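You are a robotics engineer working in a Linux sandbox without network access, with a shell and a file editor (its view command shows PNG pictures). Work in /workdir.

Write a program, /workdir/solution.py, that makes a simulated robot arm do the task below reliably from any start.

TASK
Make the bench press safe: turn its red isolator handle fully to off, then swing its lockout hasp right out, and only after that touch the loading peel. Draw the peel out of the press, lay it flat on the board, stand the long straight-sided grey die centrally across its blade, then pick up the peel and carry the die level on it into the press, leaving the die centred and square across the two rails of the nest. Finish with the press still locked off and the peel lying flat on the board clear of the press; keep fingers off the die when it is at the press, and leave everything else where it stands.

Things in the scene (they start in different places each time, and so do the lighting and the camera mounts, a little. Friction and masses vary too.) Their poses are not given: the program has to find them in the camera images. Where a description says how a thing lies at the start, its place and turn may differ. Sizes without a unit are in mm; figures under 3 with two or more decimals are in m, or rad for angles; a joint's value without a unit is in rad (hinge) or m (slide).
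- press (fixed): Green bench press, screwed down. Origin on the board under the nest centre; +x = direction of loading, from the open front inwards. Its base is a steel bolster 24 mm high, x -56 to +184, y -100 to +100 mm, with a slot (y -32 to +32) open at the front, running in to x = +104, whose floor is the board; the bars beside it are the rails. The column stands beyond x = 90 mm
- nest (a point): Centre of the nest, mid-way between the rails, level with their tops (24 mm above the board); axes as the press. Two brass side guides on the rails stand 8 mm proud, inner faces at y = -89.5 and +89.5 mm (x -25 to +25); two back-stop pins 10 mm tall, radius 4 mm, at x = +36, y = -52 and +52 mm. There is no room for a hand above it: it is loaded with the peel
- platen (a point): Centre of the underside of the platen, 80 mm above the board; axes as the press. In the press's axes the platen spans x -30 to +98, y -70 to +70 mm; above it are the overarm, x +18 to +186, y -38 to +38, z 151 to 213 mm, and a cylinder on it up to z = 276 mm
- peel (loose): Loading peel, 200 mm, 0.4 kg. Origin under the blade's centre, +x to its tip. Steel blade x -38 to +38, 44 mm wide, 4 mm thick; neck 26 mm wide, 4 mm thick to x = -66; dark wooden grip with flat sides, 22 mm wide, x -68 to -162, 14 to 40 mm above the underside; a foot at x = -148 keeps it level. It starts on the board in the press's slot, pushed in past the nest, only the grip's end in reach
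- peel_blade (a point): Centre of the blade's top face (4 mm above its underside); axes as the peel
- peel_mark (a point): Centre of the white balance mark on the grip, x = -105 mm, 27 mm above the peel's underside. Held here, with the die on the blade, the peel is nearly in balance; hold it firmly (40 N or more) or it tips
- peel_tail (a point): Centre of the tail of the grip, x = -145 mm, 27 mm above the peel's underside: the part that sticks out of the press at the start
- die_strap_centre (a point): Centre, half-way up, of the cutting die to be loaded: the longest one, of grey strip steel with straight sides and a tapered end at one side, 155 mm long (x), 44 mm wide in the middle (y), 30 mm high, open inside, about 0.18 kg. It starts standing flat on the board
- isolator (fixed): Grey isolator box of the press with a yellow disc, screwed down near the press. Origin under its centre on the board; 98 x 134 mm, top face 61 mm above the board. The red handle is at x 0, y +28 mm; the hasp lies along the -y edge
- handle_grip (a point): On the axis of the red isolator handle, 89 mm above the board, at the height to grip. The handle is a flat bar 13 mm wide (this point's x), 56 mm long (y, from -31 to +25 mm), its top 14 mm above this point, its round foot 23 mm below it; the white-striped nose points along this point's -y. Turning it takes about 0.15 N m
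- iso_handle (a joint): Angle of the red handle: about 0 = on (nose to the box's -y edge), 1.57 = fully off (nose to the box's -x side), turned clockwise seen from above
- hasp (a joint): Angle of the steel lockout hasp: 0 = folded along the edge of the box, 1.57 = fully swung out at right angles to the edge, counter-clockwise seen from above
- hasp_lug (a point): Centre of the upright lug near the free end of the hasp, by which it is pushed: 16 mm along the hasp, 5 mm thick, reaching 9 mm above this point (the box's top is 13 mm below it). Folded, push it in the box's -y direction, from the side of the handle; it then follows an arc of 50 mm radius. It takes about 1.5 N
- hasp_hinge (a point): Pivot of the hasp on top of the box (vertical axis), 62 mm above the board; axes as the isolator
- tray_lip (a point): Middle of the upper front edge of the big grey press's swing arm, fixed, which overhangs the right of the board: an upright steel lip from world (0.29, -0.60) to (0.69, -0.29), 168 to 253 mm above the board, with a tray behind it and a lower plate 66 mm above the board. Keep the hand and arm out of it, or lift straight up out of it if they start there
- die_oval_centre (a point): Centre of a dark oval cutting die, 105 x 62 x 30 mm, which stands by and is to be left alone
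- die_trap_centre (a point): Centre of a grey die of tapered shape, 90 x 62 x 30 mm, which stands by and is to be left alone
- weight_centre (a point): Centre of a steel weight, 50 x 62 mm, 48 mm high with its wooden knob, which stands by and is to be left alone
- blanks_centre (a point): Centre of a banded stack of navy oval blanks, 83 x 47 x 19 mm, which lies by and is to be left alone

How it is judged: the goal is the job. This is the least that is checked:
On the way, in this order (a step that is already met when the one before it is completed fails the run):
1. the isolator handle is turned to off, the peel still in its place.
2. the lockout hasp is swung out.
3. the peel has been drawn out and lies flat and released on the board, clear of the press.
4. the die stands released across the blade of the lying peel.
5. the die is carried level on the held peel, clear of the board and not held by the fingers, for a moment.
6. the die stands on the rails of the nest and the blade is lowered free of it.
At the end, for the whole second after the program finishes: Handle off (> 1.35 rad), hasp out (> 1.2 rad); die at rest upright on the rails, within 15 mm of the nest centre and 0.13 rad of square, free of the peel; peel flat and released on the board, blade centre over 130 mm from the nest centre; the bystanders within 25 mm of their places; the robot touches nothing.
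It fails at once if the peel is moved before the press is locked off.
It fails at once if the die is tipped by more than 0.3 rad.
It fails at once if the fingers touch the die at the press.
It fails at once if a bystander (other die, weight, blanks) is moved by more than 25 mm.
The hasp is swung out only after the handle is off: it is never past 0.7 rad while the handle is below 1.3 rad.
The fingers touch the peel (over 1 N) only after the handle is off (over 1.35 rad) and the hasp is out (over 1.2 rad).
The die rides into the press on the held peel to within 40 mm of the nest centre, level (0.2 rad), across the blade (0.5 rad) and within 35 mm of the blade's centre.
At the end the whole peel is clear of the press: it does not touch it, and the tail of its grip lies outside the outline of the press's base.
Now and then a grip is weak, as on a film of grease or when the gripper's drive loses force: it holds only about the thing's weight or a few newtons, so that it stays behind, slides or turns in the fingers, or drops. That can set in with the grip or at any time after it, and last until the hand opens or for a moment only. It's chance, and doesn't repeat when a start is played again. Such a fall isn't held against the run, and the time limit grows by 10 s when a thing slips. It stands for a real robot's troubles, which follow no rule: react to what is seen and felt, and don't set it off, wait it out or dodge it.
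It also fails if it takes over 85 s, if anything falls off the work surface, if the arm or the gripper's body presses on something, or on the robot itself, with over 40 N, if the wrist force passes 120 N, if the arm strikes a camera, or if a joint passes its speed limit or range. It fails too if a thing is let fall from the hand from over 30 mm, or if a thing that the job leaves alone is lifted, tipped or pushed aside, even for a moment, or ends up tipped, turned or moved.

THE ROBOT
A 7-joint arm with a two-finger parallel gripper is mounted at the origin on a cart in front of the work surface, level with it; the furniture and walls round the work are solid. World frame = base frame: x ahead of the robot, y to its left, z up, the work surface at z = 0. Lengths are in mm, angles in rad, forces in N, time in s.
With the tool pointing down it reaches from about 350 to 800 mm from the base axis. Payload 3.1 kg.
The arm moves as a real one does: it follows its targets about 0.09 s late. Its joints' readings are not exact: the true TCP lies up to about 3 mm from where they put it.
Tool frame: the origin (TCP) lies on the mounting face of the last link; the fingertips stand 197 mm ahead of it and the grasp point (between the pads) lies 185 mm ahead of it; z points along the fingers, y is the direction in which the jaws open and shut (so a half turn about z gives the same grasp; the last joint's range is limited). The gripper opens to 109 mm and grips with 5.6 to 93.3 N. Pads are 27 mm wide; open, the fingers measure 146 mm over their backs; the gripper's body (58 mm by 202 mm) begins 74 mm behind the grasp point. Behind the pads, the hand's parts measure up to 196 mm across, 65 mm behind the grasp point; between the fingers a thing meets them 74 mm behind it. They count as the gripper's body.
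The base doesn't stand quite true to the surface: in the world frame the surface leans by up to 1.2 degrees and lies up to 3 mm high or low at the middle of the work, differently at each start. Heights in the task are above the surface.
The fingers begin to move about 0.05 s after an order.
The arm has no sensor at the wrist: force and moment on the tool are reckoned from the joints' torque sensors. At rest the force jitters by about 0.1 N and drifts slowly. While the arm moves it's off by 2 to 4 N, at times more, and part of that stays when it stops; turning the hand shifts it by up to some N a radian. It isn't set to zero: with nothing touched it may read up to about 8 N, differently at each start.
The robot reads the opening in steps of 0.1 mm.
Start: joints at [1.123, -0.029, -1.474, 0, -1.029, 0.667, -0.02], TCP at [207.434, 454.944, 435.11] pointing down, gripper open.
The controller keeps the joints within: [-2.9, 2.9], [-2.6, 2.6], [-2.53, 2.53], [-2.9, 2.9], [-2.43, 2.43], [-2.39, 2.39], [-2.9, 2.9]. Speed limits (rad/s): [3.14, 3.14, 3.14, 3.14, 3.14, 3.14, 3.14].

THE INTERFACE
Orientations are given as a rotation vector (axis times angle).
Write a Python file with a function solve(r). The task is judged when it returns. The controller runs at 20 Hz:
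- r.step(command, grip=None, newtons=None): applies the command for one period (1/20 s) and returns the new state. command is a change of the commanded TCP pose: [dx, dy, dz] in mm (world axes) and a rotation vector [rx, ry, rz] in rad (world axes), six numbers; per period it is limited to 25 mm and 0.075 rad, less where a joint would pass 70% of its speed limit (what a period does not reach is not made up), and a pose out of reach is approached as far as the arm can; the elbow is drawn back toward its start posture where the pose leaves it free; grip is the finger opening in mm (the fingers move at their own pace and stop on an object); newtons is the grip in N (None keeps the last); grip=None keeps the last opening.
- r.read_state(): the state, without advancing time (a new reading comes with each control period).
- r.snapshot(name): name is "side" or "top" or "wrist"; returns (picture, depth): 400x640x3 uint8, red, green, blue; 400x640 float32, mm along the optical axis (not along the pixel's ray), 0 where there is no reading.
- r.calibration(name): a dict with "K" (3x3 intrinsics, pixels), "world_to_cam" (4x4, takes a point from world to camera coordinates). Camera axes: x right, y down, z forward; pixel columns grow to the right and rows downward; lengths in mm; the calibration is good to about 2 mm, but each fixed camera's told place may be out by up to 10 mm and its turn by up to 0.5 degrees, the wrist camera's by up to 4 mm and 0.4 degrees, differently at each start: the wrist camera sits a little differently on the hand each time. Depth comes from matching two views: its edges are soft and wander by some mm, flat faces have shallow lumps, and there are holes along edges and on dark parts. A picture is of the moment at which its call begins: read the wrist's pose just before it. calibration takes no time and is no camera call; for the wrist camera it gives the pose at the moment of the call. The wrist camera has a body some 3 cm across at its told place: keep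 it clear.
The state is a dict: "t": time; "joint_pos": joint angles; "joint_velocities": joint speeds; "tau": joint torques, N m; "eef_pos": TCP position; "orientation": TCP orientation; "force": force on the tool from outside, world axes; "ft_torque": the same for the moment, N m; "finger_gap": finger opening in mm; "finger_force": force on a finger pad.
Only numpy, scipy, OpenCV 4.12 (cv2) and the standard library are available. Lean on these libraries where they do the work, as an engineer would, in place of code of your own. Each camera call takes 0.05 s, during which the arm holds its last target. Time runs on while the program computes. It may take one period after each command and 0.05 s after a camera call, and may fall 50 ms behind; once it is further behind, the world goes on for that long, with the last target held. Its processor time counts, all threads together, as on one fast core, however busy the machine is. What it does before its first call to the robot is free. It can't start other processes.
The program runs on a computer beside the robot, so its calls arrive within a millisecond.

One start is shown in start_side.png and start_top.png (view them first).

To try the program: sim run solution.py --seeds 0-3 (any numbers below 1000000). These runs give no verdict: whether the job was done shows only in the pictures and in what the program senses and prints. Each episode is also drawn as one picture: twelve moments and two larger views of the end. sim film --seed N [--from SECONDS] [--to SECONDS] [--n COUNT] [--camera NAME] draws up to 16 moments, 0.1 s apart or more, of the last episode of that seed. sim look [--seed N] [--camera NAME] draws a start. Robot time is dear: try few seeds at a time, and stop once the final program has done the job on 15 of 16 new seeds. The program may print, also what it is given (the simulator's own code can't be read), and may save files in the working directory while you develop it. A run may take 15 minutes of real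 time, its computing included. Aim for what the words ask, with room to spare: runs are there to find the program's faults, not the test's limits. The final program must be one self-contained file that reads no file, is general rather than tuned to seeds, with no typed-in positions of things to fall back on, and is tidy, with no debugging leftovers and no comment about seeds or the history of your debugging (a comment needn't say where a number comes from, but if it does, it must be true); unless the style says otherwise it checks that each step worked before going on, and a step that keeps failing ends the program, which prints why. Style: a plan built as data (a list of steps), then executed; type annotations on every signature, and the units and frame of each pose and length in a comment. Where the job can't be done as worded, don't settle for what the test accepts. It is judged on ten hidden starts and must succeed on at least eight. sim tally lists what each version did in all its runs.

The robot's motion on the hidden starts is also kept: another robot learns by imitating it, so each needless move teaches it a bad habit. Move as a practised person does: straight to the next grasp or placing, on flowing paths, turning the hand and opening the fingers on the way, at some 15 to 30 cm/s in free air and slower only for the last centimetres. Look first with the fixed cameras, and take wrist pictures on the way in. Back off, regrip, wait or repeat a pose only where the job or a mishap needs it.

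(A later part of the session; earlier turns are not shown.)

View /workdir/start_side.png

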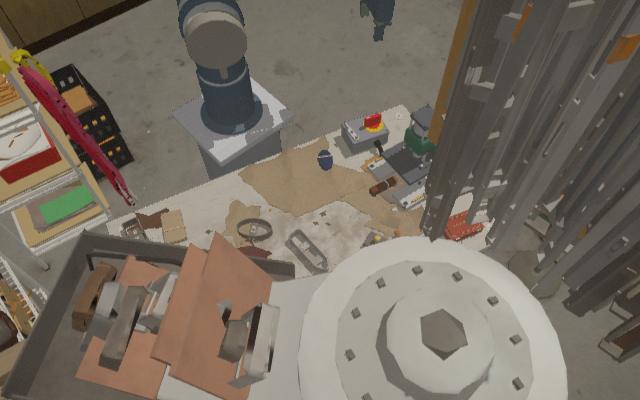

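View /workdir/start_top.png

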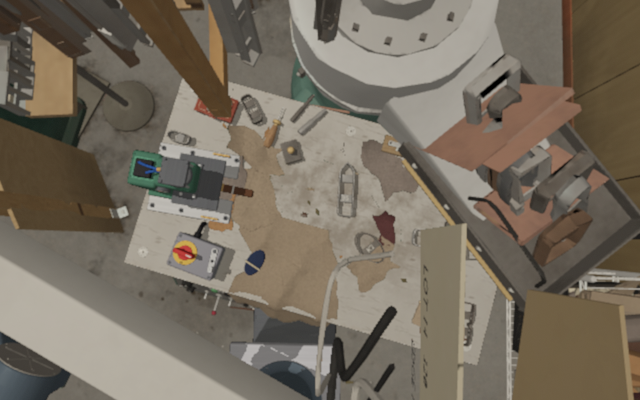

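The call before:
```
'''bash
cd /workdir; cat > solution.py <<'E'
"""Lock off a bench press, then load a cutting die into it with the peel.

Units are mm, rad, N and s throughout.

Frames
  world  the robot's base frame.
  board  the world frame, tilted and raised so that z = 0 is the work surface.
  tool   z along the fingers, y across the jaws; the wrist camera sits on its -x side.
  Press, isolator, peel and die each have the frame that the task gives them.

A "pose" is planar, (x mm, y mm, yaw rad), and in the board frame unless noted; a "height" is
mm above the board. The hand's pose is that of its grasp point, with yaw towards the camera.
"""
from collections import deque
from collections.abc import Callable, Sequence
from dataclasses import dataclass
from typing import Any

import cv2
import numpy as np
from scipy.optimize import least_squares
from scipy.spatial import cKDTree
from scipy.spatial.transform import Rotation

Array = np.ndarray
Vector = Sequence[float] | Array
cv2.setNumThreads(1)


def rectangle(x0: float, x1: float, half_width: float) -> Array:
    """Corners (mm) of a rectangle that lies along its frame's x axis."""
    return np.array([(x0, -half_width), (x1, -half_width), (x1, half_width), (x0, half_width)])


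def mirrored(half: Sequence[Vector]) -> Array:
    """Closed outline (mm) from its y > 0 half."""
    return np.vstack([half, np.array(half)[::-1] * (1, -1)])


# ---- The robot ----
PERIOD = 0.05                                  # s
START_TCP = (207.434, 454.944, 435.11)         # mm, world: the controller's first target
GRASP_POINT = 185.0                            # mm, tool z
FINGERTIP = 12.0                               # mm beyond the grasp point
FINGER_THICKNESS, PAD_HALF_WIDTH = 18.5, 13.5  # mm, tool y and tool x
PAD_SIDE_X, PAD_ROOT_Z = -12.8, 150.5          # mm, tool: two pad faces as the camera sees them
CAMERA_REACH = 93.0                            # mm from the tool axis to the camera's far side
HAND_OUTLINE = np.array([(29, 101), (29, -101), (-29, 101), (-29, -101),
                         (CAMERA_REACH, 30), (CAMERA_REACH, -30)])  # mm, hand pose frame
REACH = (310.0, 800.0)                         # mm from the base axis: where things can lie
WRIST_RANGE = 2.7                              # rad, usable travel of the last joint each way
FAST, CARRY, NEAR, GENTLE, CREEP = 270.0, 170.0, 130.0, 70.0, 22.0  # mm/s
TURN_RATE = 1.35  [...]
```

View /workdir/a.png

View /workdir/b.png

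```text
Traceback (most recent call last):
  File "/workdir/t_survey.py", line 17, in <module>
    try: j=S.survey(arm)
           ~~~~~~~~^^^^^
  File "/workdir/solution.py", line 744, in survey
    isolator, press = spot_isolator(top), spot_press(top)
                      ~~~~~~~~~~~~~^^^^^
  File "/workdir/solution.py", line 362, in spot_isolator
    centre, size, degrees = cv2.minAreaRect(points)
                            ~~~~~~~~~~~~~~~^^^^^^^^
cv2.error: OpenCV(4.12.0) /io/opencv/modules/imgproc/src/convhull.cpp:143: error: (-215:Assertion failed) total >= 0 && (depth == CV_32F || depth == CV_32S) in function 'convexHull'
```

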